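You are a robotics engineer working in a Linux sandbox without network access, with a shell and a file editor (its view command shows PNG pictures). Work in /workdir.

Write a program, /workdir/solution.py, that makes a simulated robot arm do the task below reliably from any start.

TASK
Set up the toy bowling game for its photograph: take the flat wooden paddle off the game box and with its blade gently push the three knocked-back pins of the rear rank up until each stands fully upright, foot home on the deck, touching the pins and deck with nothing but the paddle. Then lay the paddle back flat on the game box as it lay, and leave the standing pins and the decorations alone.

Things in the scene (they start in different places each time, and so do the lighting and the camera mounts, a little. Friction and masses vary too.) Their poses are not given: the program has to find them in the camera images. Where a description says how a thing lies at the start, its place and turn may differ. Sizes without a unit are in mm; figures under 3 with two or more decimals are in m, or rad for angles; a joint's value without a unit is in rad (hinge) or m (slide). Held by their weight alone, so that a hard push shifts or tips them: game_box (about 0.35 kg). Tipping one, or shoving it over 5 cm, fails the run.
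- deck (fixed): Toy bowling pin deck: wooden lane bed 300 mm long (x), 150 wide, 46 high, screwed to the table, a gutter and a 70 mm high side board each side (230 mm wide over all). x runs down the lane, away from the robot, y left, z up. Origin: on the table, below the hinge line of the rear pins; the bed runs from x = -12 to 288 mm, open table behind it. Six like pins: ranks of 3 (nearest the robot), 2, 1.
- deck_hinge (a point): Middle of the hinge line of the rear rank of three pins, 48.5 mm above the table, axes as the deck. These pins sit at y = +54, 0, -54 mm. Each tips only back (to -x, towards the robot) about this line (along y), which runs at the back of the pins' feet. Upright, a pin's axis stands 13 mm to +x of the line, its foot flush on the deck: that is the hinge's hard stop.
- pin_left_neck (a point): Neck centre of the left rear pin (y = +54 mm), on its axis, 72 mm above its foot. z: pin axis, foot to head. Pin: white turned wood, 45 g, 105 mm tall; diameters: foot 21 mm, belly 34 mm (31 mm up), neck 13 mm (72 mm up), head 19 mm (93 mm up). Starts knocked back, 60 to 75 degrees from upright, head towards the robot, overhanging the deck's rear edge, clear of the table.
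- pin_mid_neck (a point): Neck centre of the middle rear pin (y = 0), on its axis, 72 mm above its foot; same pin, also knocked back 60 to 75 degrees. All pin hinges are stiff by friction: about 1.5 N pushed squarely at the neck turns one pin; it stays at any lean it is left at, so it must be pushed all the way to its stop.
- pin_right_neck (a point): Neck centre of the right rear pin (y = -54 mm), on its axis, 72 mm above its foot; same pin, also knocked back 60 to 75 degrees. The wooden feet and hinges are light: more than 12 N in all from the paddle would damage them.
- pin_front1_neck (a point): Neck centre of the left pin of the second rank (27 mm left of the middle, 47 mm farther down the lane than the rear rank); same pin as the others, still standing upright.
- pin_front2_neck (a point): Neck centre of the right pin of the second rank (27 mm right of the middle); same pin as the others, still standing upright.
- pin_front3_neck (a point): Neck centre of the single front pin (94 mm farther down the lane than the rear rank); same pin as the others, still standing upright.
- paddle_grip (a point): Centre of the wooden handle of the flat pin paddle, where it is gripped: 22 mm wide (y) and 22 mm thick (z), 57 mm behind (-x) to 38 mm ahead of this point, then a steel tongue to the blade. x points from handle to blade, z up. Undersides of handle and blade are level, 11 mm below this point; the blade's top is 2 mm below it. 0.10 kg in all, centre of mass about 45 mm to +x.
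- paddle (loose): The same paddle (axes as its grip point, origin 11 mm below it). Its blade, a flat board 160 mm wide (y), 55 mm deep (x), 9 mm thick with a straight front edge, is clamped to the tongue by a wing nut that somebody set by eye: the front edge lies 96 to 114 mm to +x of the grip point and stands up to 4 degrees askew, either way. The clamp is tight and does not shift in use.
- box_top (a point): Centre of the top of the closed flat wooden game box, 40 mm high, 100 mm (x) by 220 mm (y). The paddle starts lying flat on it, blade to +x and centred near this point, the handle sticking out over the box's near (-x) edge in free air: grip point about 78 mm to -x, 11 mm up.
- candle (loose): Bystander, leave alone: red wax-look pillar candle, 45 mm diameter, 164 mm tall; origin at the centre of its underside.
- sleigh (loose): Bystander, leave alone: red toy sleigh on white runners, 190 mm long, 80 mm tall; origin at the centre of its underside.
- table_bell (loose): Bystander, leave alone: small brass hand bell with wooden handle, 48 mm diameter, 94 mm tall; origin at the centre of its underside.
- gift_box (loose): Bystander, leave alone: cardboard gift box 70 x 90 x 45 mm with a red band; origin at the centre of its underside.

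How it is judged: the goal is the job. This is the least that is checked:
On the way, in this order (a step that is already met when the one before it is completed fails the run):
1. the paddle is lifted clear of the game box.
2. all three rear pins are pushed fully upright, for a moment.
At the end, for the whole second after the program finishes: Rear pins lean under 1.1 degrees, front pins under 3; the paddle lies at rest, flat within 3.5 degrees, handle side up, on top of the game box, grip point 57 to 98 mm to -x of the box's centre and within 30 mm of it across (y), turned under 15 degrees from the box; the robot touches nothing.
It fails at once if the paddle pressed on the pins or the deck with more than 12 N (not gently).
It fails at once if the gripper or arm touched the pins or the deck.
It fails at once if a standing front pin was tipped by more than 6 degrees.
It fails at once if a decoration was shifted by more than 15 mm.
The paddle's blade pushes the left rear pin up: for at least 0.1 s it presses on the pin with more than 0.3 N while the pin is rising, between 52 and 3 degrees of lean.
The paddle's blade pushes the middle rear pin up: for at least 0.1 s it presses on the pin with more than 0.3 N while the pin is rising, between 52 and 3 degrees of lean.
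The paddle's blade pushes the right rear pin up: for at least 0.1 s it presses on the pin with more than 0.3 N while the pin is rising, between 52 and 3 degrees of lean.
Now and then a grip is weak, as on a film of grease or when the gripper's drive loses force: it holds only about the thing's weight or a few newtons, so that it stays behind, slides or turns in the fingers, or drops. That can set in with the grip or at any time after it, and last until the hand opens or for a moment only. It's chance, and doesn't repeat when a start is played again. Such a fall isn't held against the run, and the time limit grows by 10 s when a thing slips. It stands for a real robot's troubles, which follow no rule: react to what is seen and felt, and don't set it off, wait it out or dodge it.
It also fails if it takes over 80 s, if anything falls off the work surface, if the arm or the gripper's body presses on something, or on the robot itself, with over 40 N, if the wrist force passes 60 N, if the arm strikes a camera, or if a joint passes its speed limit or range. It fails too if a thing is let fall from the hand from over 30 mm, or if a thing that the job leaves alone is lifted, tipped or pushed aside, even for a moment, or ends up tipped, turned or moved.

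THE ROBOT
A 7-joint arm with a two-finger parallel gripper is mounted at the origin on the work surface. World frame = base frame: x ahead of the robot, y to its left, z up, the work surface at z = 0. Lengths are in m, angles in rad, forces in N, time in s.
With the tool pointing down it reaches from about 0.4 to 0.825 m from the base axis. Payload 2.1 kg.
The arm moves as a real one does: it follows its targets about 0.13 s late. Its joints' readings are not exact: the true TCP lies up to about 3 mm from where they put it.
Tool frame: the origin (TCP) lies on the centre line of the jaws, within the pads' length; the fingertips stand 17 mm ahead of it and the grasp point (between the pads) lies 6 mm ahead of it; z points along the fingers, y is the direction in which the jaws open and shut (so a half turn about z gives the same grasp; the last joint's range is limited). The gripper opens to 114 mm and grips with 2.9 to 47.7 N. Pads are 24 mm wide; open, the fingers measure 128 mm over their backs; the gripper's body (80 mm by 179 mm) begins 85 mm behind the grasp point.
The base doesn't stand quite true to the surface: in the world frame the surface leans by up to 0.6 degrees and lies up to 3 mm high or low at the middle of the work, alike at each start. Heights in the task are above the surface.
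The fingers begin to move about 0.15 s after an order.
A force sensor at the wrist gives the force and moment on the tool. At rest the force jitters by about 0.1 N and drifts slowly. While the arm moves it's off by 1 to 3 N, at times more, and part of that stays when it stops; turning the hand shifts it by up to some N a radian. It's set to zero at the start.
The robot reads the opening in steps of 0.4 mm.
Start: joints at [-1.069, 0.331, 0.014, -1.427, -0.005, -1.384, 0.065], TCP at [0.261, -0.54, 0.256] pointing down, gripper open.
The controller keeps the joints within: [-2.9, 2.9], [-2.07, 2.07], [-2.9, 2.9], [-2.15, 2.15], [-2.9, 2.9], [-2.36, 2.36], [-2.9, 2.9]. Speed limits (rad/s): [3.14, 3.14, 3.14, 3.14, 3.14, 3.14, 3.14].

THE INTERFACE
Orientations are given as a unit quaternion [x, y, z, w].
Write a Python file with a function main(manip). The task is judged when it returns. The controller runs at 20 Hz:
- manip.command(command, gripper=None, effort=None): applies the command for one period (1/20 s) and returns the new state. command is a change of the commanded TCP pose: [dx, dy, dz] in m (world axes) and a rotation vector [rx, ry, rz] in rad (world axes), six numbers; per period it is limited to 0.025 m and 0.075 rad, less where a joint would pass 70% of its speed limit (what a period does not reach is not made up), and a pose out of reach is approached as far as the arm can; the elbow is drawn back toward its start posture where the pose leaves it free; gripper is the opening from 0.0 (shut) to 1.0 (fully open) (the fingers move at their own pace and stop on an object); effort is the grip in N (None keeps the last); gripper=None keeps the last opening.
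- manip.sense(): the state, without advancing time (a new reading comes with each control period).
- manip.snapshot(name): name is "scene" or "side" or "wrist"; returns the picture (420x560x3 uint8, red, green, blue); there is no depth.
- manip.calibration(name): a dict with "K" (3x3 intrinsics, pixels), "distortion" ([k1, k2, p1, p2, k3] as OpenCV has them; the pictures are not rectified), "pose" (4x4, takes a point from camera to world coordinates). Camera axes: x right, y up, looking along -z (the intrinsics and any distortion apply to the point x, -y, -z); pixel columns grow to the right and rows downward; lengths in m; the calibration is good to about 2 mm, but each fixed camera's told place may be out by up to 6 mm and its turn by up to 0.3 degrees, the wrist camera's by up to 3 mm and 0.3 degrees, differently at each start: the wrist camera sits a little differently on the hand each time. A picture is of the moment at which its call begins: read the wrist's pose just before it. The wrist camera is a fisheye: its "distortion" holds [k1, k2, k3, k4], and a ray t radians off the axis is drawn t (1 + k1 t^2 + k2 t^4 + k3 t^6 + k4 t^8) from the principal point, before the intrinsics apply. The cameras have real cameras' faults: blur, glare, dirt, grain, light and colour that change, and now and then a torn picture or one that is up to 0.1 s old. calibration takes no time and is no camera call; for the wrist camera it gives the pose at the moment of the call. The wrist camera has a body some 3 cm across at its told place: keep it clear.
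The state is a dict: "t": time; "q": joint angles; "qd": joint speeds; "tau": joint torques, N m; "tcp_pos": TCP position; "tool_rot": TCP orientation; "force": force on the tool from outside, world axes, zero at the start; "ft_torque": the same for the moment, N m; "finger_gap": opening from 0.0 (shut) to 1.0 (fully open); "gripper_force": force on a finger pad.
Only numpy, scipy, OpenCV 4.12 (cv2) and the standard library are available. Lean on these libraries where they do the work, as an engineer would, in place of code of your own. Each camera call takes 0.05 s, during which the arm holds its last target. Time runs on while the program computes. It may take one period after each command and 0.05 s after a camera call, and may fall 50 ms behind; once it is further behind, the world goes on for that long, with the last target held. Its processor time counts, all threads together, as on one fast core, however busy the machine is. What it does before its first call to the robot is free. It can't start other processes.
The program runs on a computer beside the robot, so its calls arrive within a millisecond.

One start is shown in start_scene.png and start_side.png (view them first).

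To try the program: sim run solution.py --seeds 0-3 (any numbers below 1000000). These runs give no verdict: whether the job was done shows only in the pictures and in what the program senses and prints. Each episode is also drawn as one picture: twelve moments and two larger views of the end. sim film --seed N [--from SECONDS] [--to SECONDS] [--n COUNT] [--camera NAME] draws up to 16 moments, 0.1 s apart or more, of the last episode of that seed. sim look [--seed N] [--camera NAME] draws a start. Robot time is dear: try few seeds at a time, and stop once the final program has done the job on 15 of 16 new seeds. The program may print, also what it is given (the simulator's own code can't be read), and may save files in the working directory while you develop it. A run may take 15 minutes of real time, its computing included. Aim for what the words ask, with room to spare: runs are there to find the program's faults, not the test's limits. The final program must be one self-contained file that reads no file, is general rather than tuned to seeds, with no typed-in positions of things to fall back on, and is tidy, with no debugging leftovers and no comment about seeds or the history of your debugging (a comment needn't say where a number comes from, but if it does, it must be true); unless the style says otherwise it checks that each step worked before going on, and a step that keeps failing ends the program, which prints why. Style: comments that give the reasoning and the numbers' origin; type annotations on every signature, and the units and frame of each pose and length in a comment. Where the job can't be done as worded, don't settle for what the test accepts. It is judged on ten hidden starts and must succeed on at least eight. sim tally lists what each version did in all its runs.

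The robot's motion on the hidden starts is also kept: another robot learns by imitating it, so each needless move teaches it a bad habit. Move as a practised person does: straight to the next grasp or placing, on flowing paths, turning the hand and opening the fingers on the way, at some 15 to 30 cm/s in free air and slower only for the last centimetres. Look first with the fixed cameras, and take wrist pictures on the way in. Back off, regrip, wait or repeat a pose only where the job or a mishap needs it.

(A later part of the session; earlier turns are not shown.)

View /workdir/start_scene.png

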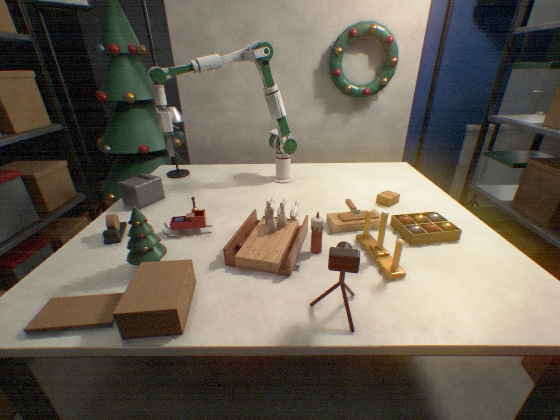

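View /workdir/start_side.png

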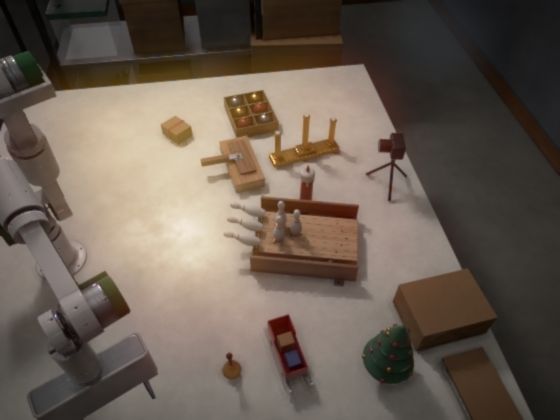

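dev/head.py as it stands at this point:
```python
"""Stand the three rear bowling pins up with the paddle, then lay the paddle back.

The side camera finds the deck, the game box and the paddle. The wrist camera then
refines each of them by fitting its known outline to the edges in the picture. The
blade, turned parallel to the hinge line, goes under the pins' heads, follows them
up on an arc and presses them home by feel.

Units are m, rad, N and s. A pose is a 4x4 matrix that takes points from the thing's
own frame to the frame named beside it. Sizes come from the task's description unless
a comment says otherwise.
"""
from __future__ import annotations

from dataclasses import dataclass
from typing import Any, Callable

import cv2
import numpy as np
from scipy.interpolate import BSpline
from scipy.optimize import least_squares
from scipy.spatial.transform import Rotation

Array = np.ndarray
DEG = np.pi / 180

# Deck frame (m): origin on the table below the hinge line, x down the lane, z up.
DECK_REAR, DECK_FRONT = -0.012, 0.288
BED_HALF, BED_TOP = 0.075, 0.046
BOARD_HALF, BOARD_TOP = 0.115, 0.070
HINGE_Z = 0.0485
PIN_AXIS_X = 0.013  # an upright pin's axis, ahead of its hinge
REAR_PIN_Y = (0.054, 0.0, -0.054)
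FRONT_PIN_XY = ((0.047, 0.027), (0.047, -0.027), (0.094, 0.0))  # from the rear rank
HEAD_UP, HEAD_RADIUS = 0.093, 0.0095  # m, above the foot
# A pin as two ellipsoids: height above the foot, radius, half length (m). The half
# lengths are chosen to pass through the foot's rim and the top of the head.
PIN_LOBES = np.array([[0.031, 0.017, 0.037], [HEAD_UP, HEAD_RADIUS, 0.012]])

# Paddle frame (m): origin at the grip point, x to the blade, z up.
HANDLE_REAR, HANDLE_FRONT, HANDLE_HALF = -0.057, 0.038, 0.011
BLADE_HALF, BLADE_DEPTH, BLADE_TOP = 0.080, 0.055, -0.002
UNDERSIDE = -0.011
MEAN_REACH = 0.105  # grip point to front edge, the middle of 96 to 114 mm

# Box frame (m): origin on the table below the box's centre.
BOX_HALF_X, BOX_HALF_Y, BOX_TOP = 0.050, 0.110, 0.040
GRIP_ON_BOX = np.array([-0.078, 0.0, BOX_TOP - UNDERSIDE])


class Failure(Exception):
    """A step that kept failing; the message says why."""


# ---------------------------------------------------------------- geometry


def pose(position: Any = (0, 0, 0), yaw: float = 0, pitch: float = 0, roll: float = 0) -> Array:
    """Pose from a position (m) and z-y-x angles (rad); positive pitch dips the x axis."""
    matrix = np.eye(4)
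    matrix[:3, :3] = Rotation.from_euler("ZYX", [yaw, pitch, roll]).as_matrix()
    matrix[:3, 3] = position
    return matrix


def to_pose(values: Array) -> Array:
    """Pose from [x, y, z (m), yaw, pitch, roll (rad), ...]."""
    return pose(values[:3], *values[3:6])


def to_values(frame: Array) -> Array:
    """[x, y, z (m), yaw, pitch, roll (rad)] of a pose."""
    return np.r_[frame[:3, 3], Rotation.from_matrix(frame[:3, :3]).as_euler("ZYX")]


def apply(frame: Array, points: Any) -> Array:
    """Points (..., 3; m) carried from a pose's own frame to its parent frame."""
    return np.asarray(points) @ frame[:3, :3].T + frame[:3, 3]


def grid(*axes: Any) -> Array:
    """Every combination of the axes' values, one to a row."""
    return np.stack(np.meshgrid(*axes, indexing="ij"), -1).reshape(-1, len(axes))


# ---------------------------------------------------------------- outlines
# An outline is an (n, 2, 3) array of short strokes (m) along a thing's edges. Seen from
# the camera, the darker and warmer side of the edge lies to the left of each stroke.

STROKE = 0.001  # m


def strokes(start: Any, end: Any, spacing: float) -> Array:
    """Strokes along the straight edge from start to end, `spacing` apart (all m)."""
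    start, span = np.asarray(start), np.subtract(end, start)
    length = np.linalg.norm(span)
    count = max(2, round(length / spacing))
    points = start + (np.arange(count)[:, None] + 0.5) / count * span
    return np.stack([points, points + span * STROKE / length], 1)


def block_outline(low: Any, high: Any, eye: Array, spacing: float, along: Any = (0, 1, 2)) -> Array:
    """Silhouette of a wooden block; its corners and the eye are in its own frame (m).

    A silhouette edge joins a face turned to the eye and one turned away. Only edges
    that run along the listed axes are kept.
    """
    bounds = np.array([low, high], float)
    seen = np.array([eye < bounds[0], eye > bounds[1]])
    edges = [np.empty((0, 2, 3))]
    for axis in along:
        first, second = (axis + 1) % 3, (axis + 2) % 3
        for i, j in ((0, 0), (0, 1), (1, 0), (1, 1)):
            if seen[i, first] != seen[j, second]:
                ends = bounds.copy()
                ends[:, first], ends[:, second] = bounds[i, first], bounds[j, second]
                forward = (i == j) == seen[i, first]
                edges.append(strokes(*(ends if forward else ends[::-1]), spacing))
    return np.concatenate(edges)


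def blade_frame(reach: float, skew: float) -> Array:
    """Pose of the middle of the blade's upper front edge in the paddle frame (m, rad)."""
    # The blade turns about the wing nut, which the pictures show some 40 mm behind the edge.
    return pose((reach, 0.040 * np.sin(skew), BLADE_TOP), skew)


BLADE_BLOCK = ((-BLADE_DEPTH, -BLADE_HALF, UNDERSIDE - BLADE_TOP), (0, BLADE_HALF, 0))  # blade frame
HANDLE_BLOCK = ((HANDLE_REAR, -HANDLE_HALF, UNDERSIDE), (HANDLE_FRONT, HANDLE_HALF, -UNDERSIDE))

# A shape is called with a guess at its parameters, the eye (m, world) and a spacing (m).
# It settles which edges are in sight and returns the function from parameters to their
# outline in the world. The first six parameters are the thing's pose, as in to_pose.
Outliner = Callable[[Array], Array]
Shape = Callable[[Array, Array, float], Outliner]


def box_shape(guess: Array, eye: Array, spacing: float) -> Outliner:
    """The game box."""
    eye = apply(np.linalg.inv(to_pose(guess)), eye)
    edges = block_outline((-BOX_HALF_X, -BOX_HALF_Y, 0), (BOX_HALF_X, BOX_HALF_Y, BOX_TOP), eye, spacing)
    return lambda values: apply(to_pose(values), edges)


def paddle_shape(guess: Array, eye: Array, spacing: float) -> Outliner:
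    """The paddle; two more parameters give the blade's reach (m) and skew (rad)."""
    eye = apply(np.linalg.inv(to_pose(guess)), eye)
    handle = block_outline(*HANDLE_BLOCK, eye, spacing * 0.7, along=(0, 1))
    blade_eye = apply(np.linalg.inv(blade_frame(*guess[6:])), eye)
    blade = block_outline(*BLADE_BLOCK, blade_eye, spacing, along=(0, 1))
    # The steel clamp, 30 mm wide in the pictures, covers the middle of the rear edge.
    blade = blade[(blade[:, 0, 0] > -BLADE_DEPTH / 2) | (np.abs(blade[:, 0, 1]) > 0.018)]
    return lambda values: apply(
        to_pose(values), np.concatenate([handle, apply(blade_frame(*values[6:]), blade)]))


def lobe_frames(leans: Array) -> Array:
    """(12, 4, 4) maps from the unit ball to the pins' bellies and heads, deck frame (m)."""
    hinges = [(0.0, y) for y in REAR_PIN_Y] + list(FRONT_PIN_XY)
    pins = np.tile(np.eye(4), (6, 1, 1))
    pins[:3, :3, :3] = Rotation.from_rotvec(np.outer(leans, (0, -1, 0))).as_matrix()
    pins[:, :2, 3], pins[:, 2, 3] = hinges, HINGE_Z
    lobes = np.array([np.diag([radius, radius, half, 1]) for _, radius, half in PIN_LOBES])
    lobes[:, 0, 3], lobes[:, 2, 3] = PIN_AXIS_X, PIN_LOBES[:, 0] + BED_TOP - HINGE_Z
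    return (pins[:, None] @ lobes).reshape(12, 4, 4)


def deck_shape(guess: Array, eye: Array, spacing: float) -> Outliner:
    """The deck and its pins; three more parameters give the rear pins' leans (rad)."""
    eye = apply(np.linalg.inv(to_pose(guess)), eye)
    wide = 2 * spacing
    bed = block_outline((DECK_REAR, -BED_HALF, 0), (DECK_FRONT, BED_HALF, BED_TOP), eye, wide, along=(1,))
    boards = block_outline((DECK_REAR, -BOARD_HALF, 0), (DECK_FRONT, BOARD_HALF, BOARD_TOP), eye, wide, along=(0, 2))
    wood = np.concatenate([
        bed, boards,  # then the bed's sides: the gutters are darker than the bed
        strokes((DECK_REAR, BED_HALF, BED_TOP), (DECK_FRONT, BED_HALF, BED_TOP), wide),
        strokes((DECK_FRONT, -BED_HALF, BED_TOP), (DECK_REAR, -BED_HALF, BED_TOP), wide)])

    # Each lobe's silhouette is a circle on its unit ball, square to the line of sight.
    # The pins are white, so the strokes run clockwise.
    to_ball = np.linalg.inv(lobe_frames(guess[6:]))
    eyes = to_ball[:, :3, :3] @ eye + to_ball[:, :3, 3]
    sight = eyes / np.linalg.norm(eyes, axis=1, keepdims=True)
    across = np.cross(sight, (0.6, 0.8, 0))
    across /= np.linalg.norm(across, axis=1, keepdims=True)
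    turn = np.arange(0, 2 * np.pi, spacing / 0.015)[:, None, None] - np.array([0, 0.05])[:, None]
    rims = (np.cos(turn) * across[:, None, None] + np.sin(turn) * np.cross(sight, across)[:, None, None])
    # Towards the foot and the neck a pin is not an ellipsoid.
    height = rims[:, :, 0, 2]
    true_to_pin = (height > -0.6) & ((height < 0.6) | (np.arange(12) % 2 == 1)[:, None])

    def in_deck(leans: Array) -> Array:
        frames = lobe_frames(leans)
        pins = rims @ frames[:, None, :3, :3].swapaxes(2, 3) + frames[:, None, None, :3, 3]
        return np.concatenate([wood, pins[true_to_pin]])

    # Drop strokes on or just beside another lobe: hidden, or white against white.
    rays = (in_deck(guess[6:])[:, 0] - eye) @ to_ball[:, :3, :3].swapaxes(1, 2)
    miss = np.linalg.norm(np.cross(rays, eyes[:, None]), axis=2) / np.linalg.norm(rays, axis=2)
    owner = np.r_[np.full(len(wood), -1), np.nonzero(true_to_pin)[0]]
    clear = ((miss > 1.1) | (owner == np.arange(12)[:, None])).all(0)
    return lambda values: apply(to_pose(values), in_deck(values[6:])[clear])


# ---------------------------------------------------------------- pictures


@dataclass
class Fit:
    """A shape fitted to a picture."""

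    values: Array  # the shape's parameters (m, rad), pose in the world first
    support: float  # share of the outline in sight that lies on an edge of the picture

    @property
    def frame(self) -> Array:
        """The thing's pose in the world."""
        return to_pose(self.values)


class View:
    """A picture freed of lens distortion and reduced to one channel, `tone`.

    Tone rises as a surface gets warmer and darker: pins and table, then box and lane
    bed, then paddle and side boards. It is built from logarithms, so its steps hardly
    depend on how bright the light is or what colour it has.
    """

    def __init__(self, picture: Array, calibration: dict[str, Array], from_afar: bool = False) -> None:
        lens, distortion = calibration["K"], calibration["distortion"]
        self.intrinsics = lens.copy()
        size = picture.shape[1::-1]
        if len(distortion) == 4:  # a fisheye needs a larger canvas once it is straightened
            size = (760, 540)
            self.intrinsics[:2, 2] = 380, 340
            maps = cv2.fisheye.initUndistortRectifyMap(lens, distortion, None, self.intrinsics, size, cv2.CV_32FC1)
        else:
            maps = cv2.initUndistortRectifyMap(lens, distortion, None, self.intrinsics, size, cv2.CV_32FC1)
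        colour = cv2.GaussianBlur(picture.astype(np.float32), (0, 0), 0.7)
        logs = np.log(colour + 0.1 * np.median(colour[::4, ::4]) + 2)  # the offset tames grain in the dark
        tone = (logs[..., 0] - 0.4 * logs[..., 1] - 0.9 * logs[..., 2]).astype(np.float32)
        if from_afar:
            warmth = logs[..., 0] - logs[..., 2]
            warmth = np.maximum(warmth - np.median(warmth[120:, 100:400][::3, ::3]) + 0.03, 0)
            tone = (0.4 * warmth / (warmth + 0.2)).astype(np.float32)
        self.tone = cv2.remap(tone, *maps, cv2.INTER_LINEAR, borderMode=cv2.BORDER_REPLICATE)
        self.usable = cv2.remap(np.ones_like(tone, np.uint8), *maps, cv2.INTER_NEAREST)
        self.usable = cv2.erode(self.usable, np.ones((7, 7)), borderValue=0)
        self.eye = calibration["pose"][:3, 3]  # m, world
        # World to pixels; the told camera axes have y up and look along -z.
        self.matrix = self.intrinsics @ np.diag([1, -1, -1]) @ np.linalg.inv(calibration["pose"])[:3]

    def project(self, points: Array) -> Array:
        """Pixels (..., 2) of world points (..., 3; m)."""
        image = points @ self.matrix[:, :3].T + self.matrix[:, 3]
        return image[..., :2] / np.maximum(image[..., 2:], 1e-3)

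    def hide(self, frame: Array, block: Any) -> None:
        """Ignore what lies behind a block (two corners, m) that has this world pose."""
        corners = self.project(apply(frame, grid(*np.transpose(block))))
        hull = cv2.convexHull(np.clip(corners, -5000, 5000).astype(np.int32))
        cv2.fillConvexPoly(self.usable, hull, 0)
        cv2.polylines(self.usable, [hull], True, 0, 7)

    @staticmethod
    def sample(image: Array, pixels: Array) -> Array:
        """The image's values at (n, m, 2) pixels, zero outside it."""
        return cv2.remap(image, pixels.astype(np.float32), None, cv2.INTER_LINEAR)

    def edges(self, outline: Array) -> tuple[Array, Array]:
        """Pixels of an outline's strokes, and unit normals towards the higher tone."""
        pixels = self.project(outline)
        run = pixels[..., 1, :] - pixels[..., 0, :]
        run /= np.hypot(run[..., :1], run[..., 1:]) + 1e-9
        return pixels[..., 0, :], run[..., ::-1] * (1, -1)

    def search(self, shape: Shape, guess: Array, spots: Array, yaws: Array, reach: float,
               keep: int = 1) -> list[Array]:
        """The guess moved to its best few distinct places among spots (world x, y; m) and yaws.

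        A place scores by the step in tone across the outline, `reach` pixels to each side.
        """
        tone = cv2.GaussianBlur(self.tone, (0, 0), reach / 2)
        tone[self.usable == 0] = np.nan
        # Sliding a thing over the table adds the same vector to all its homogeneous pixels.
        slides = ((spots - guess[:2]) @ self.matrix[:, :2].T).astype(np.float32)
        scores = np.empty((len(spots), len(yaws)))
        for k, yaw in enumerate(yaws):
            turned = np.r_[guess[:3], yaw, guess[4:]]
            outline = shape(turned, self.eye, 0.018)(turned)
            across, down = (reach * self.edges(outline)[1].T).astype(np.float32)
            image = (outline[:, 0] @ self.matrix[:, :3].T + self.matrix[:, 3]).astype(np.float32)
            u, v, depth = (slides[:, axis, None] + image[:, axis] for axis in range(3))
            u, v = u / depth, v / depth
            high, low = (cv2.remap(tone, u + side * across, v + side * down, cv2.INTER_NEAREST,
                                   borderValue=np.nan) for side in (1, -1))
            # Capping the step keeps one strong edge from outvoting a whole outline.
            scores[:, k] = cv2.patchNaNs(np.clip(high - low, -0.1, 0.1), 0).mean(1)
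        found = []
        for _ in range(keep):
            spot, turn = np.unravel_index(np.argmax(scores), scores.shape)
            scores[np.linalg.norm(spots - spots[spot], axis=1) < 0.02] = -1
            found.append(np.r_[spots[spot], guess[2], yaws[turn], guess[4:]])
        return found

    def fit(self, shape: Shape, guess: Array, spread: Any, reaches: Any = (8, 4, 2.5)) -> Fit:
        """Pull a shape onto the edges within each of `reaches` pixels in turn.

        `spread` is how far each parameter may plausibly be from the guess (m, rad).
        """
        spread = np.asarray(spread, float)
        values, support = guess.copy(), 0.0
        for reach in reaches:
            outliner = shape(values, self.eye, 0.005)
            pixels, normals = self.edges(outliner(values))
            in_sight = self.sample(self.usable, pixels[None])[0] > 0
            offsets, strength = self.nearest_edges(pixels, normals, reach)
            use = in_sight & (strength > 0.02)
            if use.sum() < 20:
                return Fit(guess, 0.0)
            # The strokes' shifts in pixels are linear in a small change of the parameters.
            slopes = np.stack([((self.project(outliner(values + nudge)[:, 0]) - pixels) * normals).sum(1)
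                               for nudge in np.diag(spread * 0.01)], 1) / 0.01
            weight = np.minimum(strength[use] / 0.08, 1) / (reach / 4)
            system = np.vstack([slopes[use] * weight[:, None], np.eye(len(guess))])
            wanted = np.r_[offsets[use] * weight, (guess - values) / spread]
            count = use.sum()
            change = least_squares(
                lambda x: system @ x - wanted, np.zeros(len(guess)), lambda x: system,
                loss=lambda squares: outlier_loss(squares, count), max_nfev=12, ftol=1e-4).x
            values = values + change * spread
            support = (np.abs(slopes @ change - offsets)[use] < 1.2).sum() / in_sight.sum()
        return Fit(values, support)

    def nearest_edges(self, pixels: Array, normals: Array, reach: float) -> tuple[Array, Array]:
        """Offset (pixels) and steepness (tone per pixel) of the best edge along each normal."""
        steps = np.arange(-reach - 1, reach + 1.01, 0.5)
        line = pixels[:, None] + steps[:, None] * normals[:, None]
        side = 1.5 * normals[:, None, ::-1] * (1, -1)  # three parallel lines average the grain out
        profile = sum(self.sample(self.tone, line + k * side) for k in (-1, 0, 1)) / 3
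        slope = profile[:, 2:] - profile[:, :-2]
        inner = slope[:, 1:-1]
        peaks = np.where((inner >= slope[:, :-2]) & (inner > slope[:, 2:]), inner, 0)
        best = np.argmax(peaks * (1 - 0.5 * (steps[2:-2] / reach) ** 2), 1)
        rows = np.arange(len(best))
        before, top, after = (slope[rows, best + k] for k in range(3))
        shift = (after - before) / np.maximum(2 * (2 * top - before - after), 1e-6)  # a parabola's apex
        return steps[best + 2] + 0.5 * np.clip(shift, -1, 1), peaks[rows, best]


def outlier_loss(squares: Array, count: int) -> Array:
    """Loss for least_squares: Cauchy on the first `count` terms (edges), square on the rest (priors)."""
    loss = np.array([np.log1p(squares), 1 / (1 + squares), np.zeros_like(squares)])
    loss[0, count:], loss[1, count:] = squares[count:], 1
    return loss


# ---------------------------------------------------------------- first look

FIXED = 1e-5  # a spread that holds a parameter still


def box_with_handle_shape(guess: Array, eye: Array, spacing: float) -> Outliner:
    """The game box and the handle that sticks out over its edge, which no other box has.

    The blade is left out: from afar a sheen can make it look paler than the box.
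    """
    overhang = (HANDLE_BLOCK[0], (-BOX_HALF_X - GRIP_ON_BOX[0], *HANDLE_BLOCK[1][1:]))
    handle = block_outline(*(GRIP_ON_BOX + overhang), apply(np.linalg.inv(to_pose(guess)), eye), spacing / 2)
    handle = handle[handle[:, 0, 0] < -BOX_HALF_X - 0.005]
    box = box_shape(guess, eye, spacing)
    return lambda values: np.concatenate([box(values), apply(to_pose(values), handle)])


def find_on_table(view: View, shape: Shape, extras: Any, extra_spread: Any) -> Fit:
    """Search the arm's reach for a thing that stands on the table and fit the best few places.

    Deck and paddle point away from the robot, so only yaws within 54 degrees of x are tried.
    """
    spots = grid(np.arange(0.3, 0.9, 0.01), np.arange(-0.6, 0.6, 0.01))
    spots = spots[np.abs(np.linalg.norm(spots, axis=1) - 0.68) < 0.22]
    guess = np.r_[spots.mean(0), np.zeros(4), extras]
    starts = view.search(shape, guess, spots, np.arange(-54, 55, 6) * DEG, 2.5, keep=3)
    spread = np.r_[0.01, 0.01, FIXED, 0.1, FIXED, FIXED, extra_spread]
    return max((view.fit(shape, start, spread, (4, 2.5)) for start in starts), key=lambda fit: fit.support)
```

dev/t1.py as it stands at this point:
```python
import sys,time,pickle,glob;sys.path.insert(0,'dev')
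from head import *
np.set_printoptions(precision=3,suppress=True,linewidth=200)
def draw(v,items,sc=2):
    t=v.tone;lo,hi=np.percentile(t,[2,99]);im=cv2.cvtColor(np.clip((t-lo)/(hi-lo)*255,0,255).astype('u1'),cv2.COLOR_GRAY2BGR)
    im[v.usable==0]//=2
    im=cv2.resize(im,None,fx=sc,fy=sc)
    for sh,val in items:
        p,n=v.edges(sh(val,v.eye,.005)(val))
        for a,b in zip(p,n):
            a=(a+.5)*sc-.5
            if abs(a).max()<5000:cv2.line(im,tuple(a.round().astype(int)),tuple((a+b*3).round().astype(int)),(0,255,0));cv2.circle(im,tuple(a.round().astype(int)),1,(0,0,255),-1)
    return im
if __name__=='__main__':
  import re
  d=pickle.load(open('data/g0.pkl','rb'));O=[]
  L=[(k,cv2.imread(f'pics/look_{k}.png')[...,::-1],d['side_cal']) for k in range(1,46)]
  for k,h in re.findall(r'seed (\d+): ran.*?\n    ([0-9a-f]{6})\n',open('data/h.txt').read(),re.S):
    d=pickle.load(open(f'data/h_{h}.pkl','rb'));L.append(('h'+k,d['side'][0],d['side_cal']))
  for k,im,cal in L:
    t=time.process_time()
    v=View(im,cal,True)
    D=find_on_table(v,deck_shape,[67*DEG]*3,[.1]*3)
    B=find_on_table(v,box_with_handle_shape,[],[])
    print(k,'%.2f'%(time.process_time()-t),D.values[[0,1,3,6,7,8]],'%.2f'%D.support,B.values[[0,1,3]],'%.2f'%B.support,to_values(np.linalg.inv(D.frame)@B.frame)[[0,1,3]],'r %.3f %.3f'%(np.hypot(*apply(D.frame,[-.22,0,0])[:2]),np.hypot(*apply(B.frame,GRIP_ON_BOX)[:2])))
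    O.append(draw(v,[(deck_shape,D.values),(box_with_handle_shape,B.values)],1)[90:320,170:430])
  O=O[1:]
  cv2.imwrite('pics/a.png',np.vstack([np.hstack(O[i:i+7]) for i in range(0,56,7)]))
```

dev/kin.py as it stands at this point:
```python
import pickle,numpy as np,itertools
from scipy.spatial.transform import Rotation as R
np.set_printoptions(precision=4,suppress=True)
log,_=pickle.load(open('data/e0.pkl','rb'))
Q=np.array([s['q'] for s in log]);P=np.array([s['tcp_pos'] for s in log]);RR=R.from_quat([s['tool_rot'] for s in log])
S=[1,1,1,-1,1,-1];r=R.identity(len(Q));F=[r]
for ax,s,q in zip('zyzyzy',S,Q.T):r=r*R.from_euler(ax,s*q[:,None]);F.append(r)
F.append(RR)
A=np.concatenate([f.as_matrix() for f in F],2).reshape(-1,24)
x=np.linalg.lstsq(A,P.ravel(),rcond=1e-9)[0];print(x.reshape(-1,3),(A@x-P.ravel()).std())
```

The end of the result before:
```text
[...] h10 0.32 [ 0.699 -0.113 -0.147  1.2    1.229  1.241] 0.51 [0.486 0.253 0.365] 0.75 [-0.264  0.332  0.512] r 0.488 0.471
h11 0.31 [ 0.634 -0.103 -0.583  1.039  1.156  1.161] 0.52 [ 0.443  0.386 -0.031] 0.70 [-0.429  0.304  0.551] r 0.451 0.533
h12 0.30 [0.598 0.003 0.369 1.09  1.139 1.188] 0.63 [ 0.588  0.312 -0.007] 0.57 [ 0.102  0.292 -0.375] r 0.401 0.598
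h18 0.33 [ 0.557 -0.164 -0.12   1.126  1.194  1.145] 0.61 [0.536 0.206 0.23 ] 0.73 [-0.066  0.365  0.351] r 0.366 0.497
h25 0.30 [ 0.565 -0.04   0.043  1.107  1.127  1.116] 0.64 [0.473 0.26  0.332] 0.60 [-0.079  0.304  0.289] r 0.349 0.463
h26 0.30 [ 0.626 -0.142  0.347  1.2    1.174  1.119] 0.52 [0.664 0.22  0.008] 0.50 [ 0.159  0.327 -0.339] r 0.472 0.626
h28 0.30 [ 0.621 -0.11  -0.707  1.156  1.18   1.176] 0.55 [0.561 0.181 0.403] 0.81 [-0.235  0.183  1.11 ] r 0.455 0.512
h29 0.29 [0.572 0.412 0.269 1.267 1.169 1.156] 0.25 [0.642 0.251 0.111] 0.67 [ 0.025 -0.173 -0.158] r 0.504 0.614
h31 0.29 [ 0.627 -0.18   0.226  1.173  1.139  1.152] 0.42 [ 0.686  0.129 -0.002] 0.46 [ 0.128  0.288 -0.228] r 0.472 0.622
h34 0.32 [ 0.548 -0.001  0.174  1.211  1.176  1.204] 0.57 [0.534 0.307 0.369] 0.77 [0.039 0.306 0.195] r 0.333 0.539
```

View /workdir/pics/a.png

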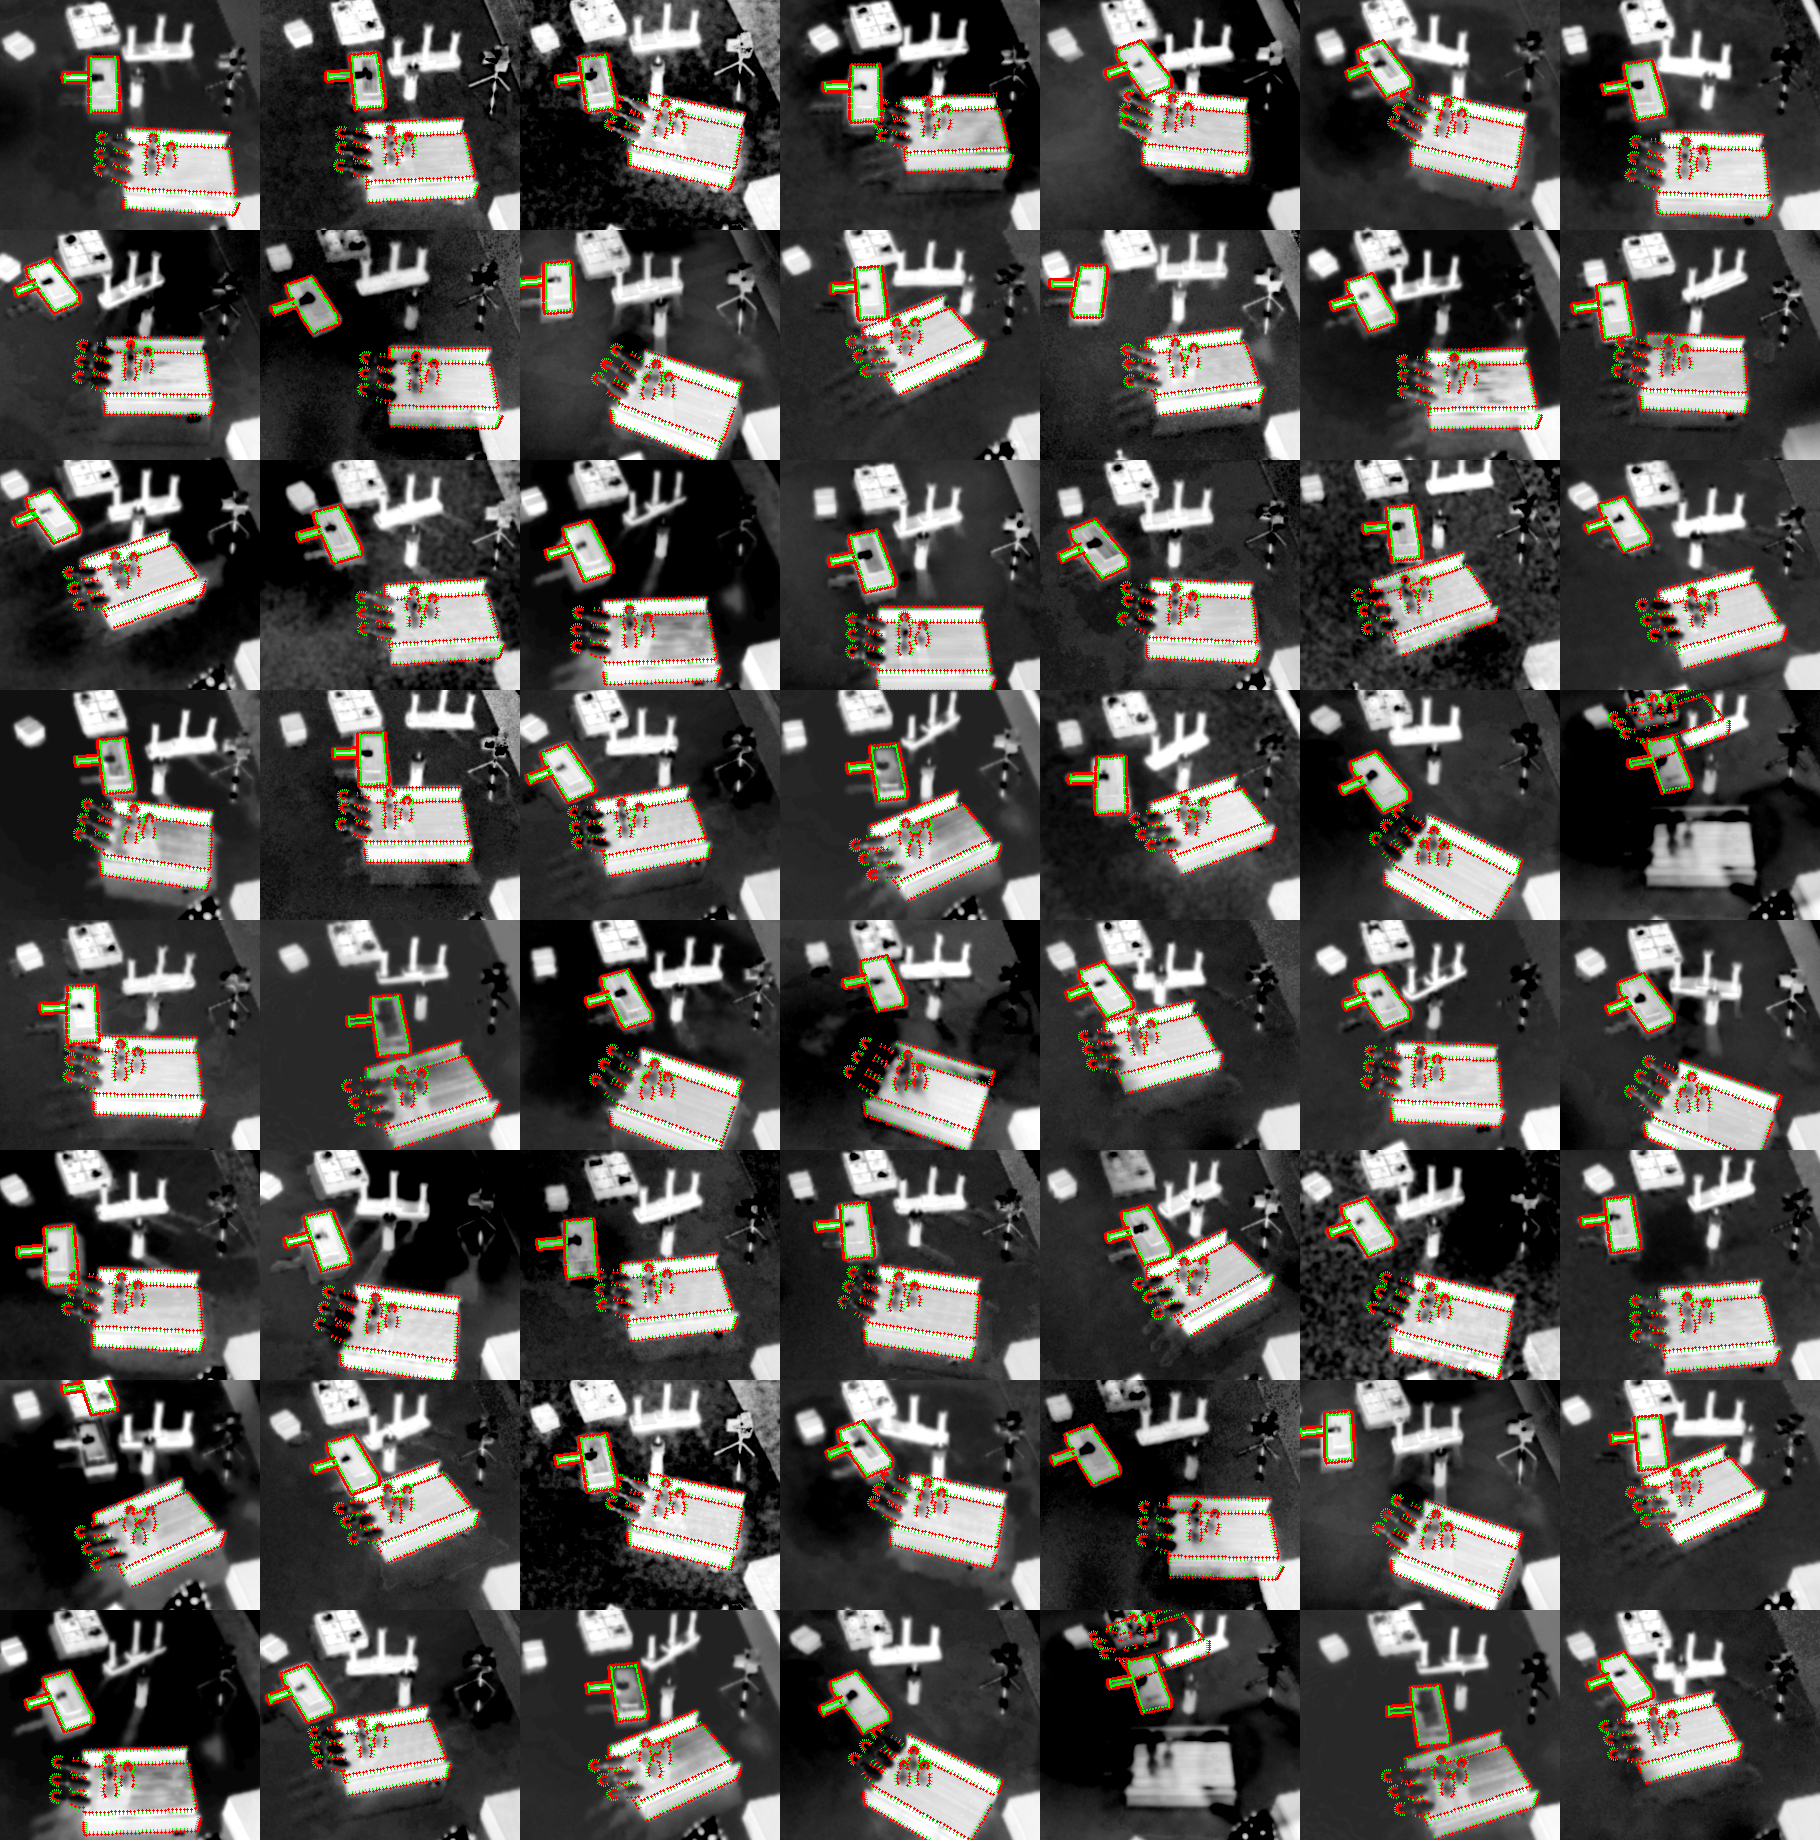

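```bash
cd /workdir; python3 - <<'E'
s=open('/workdir/dev/head.py').read()
s=s.replace('''        if from_afar:
            warmth = logs[..., 0] - logs[..., 2]
            warmth = np.maximum(warmth - np.median(warmth[120:, 100:400][::3, ::3]) + 0.03, 0)
            tone = (0.4 * warmth / (warmth + 0.2)).astype(np.float32)
''','''        if silhouettes:
            # Warmth above the table's own, saturated: no shadows, no edges inside a thing.
            warmth = (logs[..., 0] - logs[..., 2]).astype(np.float32)
            table = cv2.morphologyEx(cv2.blur(warmth, (7, 7)), cv2.MORPH_OPEN, np.ones((91, 91)))
            warmth = np.maximum(warmth - table, 0)
            tone = 0.4 * warmth / (warmth + 0.2)
''').replace("from_afar: bool","silhouettes: bool")
s=s.replace("eye), spacing / 2)","eye), spacing / 3)")
s=s.replace('''    return max((view.fit(shape, start, spread, (4, 2.5)) for start in starts), key=lambda fit: fit.support)
''','''    return max((view.fit(shape, start, spread, (4, 2.5)) for start in starts), key=lambda fit: fit.support)
''')
open('/workdir/dev/head.py','w').write(s)
s=open('/workdir/dev/t1.py').read()
s=s.replace("v=View(im,cal,True)","v=View(im,cal)").replace("    B=find","    v=View(im,cal,True);B=find").replace("'r %.3f %.3f'%(np.hypot(*apply(D.frame,[-.22,0,0])[:2]),np.hypot(*apply(B.frame,GRIP_ON_BOX)[:2])))","['%.2f'%v.fit(box_with_handle_shape,x,[.01,.01,FIXED,.1,FIXED,FIXED],(4,2.5)).support for x in []])")
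open('/workdir/dev/t1.py','w').write(s)
E
OMP_NUM_THREADS=1 OPENBLAS_NUM_THREADS=1 python3 dev/t1.py | cut -d']' -f2-3 | paste - - 
cat > dev/t3.py <<'E'
from t1 import *
log,pics=pickle.load(open('data/e0.pkl','rb'));O=[]
D=np.r_[.682,-.117,0,-11.3*DEG,0,0,[67*DEG]*3];B=np.r_[.615,.255,0,12*DEG,0,0];held=np.r_[0,0,-.007,0,0,0,.105,0]
for p in pics:
    if p['cam']!='wrist':continue
    t=time.process_time();v=View(p['im'],p['cal']);it=[];s=p['s'];tag=p['tag'];t1=time.process_time()-t
    T=np.eye(4);T[:3,:3]=Rotation.from_quat(s['tool_rot']).as_matrix();T[:3,3]=s['tcp_pos'];H=T@pose((0,0,.006),roll=np.pi)
    if tag in('hover','hover2','open','closed'):
        g=v.search(box_shape,B,B[:2]+grid(*[np.arange(-.02,.021,.004)]*2),B[3]+np.arange(-6,7,3)*DEG,5)[0]
        f=v.fit(box_shape,g,[.005,.005,.005,.05,.01,.01]);it.append((box_shape,f.values));print(tag,'box',f.values*[1e3,1e3,1e3,57.3,57.3,57.3],f.support)
        g=np.r_[apply(f.frame,GRIP_ON_BOX),f.values[3:],.105,0]
        f=v.fit(paddle_shape,g,[.005,.005,.001,.05,.005,.005,.006,.05],(12,6,2.5));it.append((paddle_shape,f.values));print(tag,'pad',f.values*[1e3,1e3,1e3,57.3,57.3,57.3,1e3,57.3],f.support)
    if tag not in('over','hover','hover2','open'):
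        g=np.r_[to_values(H@to_pose(held)),held[6:]]
        f=v.fit(paddle_shape,g,[.004,.003,.002,.04,.05,.02,.005,.05]);it.append((paddle_shape,f.values));held=np.r_[to_values(np.linalg.inv(H)@f.frame),f.values[6:]]
        print(tag,'held',held*[1e3,1e3,1e3,57.3,57.3,57.3,1e3,57.3],f.support,'edge',to_values(to_pose(held)@blade_frame(*held[6:]))*[1e3,1e3,1e3,57.3,57.3,57.3])
        v.hide(f.frame@blade_frame(*held[6:]),BLADE_BLOCK)
    if tag not in('hover','hover2','open','closed','lift'):
        if tag=='arc':D[6:]=np.minimum(D[6:],53*DEG) if D[6]>60*DEG else 35*DEG
        if tag=='arcend':D[6:]=12*DEG
        if tag=='stop':D[6:]=0
        g=v.search(deck_shape,D,D[:2]+grid(*[np.arange(-.02,.021,.004)]*2),D[3]+np.arange(-2,3,2)*DEG,5)[0]
        f=v.fit(deck_shape,g,[.005,.005,.005,.03,.01,.01,.1,.1,.1]);it.append((deck_shape,f.values));print(tag,'deck',f.values*[1e3,1e3,1e3,*[57.3]*6],f.support);D=f.values.copy()
    print('    time %.3f %.3f'%(t1,time.process_time()-t))
    v.usable[:]=1;O.append(draw(v,it,1)[20:500,130:610])
cv2.imwrite('pics/b.png',np.vstack([np.hstack(O[i:i+4]) for i in range(1,13,4)]))
E
OMP_NUM_THREADS=1 OPENBLAS_NUM_THREADS=1 python3 dev/t3.py
```

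View /workdir/pics/b.png

```text
 0.57 [0.668 0.274 0.106] 0.64 [0.046 0.259 0.132	 0.54 [ 0.638  0.203 -0.151] 0.72 [-0.101  0.336  0.072
 0.54 [ 0.651  0.217 -0.065] 0.73 [0.007 0.335 0.04 	 0.64 [0.552 0.227 0.022] 0.76 [-0.206  0.16   0.473
 0.55 [ 0.573  0.175 -0.114] 0.66 [-0.128  0.189  0.001	 0.61 [0.646 0.278 0.332] 0.72 [-0.061  0.263  0.609
 0.64 [0.583 0.289 0.346] 0.64 [-0.204  0.231  0.78 	 0.61 [0.571 0.191 0.076] 0.72 [-0.081  0.331  0.27 
 0.55 [0.478 0.373 0.389] 0.73 [-0.215  0.401  0.569	 0.65 [0.469 0.278 0.329] 0.82 [-0.277  0.346  0.512
 0.55 [ 0.431  0.373 -0.043] 0.66 [-0.422  0.288  0.549	 0.59 [ 0.607  0.313 -0.051] 0.62 [ 0.111  0.294 -0.417
 0.58 [ 0.469  0.344 -0.185] 0.58 [-0.169  0.409 -0.183	 0.46 [0.534 0.281 0.258] 0.71 [-0.196  0.377  0.396
 0.59 [0.477 0.252 0.042] 0.66 [-0.137  0.265  0.24 	 0.65 [0.473 0.369 0.356] 0.64 [-0.019  0.401  0.084
 0.60 [0.555 0.267 0.213] 0.77 [-0.154  0.388  0.309	 0.59 [0.515 0.196 0.237] 0.79 [-0.069  0.364  0.354
 0.50 [0.587 0.141 0.127] 0.70 [-0.048  0.339  0.292	 0.57 [0.487 0.21  0.41 ] 0.75 [-0.2    0.278  0.627
 0.52 [ 0.644  0.258 -0.046] 0.77 [ 0.165  0.322 -0.271	 0.56 [0.516 0.325 0.311] 0.76 [-0.034  0.475  0.165
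 0.51 [ 0.682  0.239 -0.041] 0.69 [-0.041  0.306  0.286	 0.56 [ 0.677  0.271 -0.105] 0.67 [0.003 0.291 0.066
 0.57 [0.453 0.244 0.365] 0.70 [-0.074  0.301  0.313	 0.49 [ 0.654  0.213 -0.026] 0.60 [ 0.158  0.332 -0.343
 0.59 [ 0.526  0.176 -0.116] 0.66 [-0.079  0.28  -0.367	 0.64 [0.554 0.187 0.403] 0.79 [-0.245  0.187  1.131
 0.56 [0.658 0.248 0.099] 0.60 [0.044 0.35  0.255	 0.57 [ 0.564  0.171 -0.114] 0.76 [-0.071  0.25   0.075
 0.55 [ 0.705  0.099 -0.043] 0.65 [ 0.126  0.288 -0.225	 0.51 [0.648 0.228 0.217] 0.85 [-0.161  0.329  0.776
 0.53 [0.647 0.308 0.139] 0.58 [-0.168  0.382  0.678	 0.62 [0.517 0.297 0.354] 0.76 [0.033 0.305 0.21 
 0.54 [0.574 0.239 0.272] 0.65 [-0.078  0.34   0.482	 0.49 [0.579 0.221 0.354] 0.67 [-0.233  0.319  0.948
 0.64 [ 0.488  0.135 -0.014] 0.63 [-0.142  0.204  0.199	 0.67 [0.513 0.198 0.177] 0.74 [-0.152  0.323  0.492
 0.56 [ 0.491  0.167 -0.036] 0.72 [-0.129  0.242 -0.002	 0.60 [ 0.549  0.236 -0.045] 0.67 [-0.132  0.293  0.293
 0.57 [0.646 0.201 0.208] 0.79 [ 0.092  0.275 -0.212	 0.55 [0.521 0.259 0.334] 0.73 [-0.237  0.304  0.784
 0.59 [0.503 0.277 0.03 ] 0.68 [-0.117  0.445  0.097	 0.60 [ 0.619  0.287 -0.019] 0.50 [ 0.132  0.411 -0.334
 0.64 [0.6   0.212 0.268] 0.73 [ 0.053  0.271 -0.023	 0.65 [ 0.572  0.221 -0.017] 0.80 [-0.202  0.16   0.456
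 0.65 [0.571 0.299 0.344] 0.63 [-0.208  0.234  0.789	 0.65 [0.486 0.253 0.362] 0.76 [-0.262  0.333  0.507
 0.58 [ 0.445  0.386 -0.026] 0.73 [-0.426  0.308  0.549	 0.58 [ 0.589  0.31  -0.015] 0.63 [ 0.105  0.289 -0.395
 0.60 [0.536 0.206 0.234] 0.74 [-0.064  0.364  0.35 	 0.61 [0.472 0.261 0.342] 0.65 [-0.079  0.304  0.295
 0.58 [ 0.665  0.218 -0.004] 0.57 [ 0.161  0.325 -0.351	 0.61 [0.561 0.182 0.402] 0.78 [-0.237  0.181  1.116
 0.56 [0.642 0.25  0.109] 0.63 [0.042 0.348 0.262	 0.51 [ 0.686  0.129 -0.002] 0.65 [ 0.128  0.288 -0.229
 0.63 [0.534 0.309 0.369] 0.81 [0.039 0.306 0.199	
over deck [ 683.896 -111.867   -5.584  -10.506    0.217    0.269   71.921   61.061   71.505] 0.8611111111111112
    time 0.021 0.041
hover box [614.2   256.576   1.22   17.781  -0.11    0.237] 0.8828125
hover pad [535.288 241.782  49.917  13.568  -0.012   0.465 101.716   2.702] 0.7430555555555556
    time 0.018 0.035
hover2 box [614.261 256.508   0.483  17.788  -0.19    0.272] 0.8515625
hover2 pad [534.793 241.221  49.036  13.666  -0.07    0.576 102.247   2.467] 0.7569444444444444
    time 0.014 0.032
open box [614.207 256.199   0.129  17.82   -0.084   0.516] 0.8515625
open pad [538.765 230.652  49.029  23.883   0.069   0.57  101.503  -7.737] 0.6041666666666666
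    time 0.016 0.032
closed box [614.196 256.173   0.056  17.736   0.026   0.383] 0.8671875
closed pad [536.232 235.893  49.345  15.11    0.162   0.555 102.66    2.346] 0.75
closed held [ -2.511  -0.689 -13.797   2.352  -2.91    1.127 103.822   2.681] 0.6180555555555556 edge [101.111   5.478 -10.487   5.036  -2.96    0.99 ]
    time 0.015 0.041
lift held [ -2.561  -0.618 -14.139   2.331  -2.712   1.307 103.433   3.221] 0.8402777777777778 edge [100.669   5.878 -11.192   5.555  -2.781   1.152]
    time 0.015 0.024
pre0 held [ -2.721  -0.412 -14.636   2.061  -2.564   1.662 103.614   3.539] 0.8680555555555556 edge [100.718   5.837 -11.927   5.602  -2.662   1.5  ]
pre0 deck [ 684.832 -112.037   -5.602  -10.668    0.39     0.557   72.465   61.383   70.784] 0.6699029126213593
    time 0.015 0.039
pre held [ -2.7    -0.486 -14.483   2.149  -2.63    1.553 103.587   3.46 ] 0.8680555555555556 edge [100.702   5.863 -11.662   5.611  -2.719   1.391]
pre deck [ 684.439 -112.802   -4.536  -10.556    0.711    0.481   72.679   61.219   71.052] 0.6282051282051282
    time 0.015 0.041
under held [ -2.777  -0.456 -14.585   2.175  -2.682   1.498 103.663   3.437] 0.8055555555555556 edge [100.696   5.923 -11.669   5.614  -2.767   1.334]
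under deck [ 684.093 -112.891   -5.113  -10.671    0.431    0.526   72.272   61.706   68.995] 0.7159090909090909
    time 0.016 0.043
arc held [ -2.48   -0.344 -14.527   2.178  -0.928   2.274 103.068   3.337] 0.8263888888888888 edge [100.44    5.978 -14.763   5.513  -1.059   2.216]
arc deck [ 684.192 -112.737   -5.738  -10.554    0.201    0.62    61.648   59.503   61.241] 0.8282828282828283
    time 0.023 0.059
arc held [ -2.902  -0.265 -14.901  -0.356  -1.667   1.644 103.558   3.687] 0.8333333333333334 edge [100.682   1.72  -13.812   3.331  -1.77    1.533]
arc deck [ 683.866 -112.799   -5.558  -10.416    0.366    0.482   43.975   43.792   42.278] 0.8625954198473282
    time 0.022 0.054
arcend held [ -2.945  -0.312 -14.815  -0.308  -2.084   1.729 103.773   3.608] 0.7777777777777778 edge [100.842   1.707 -12.964   3.302  -2.188   1.595]
arcend deck [ 682.889 -112.691   -5.176  -10.483    0.653    0.529   19.074   17.629   15.939] 0.8414634146341463
    time 0.017 0.044
stop held [ -2.924  -0.027 -14.711  -0.939  -2.391   2.128 103.78    4.047] 0.7361111111111112 edge [100.879   1.167 -12.273   3.109  -2.536   1.954]
stop deck [ 682.365 -113.045   -4.65   -10.341    0.892    0.444    1.99     1.227    0.741] 0.8636363636363636
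    time 0.015 0.043
back held [ -2.897  -0.353 -14.693  -0.227  -2.456   1.871 103.874   3.446] 0.7847222222222222 edge [100.973   1.704 -12.162   3.22   -2.564   1.72 ]
back deck [ 682.691 -113.03    -4.738  -10.283    0.808    0.481    2.295    1.141    0.812] 0.8333333333333334
    time 0.016 0.045
```

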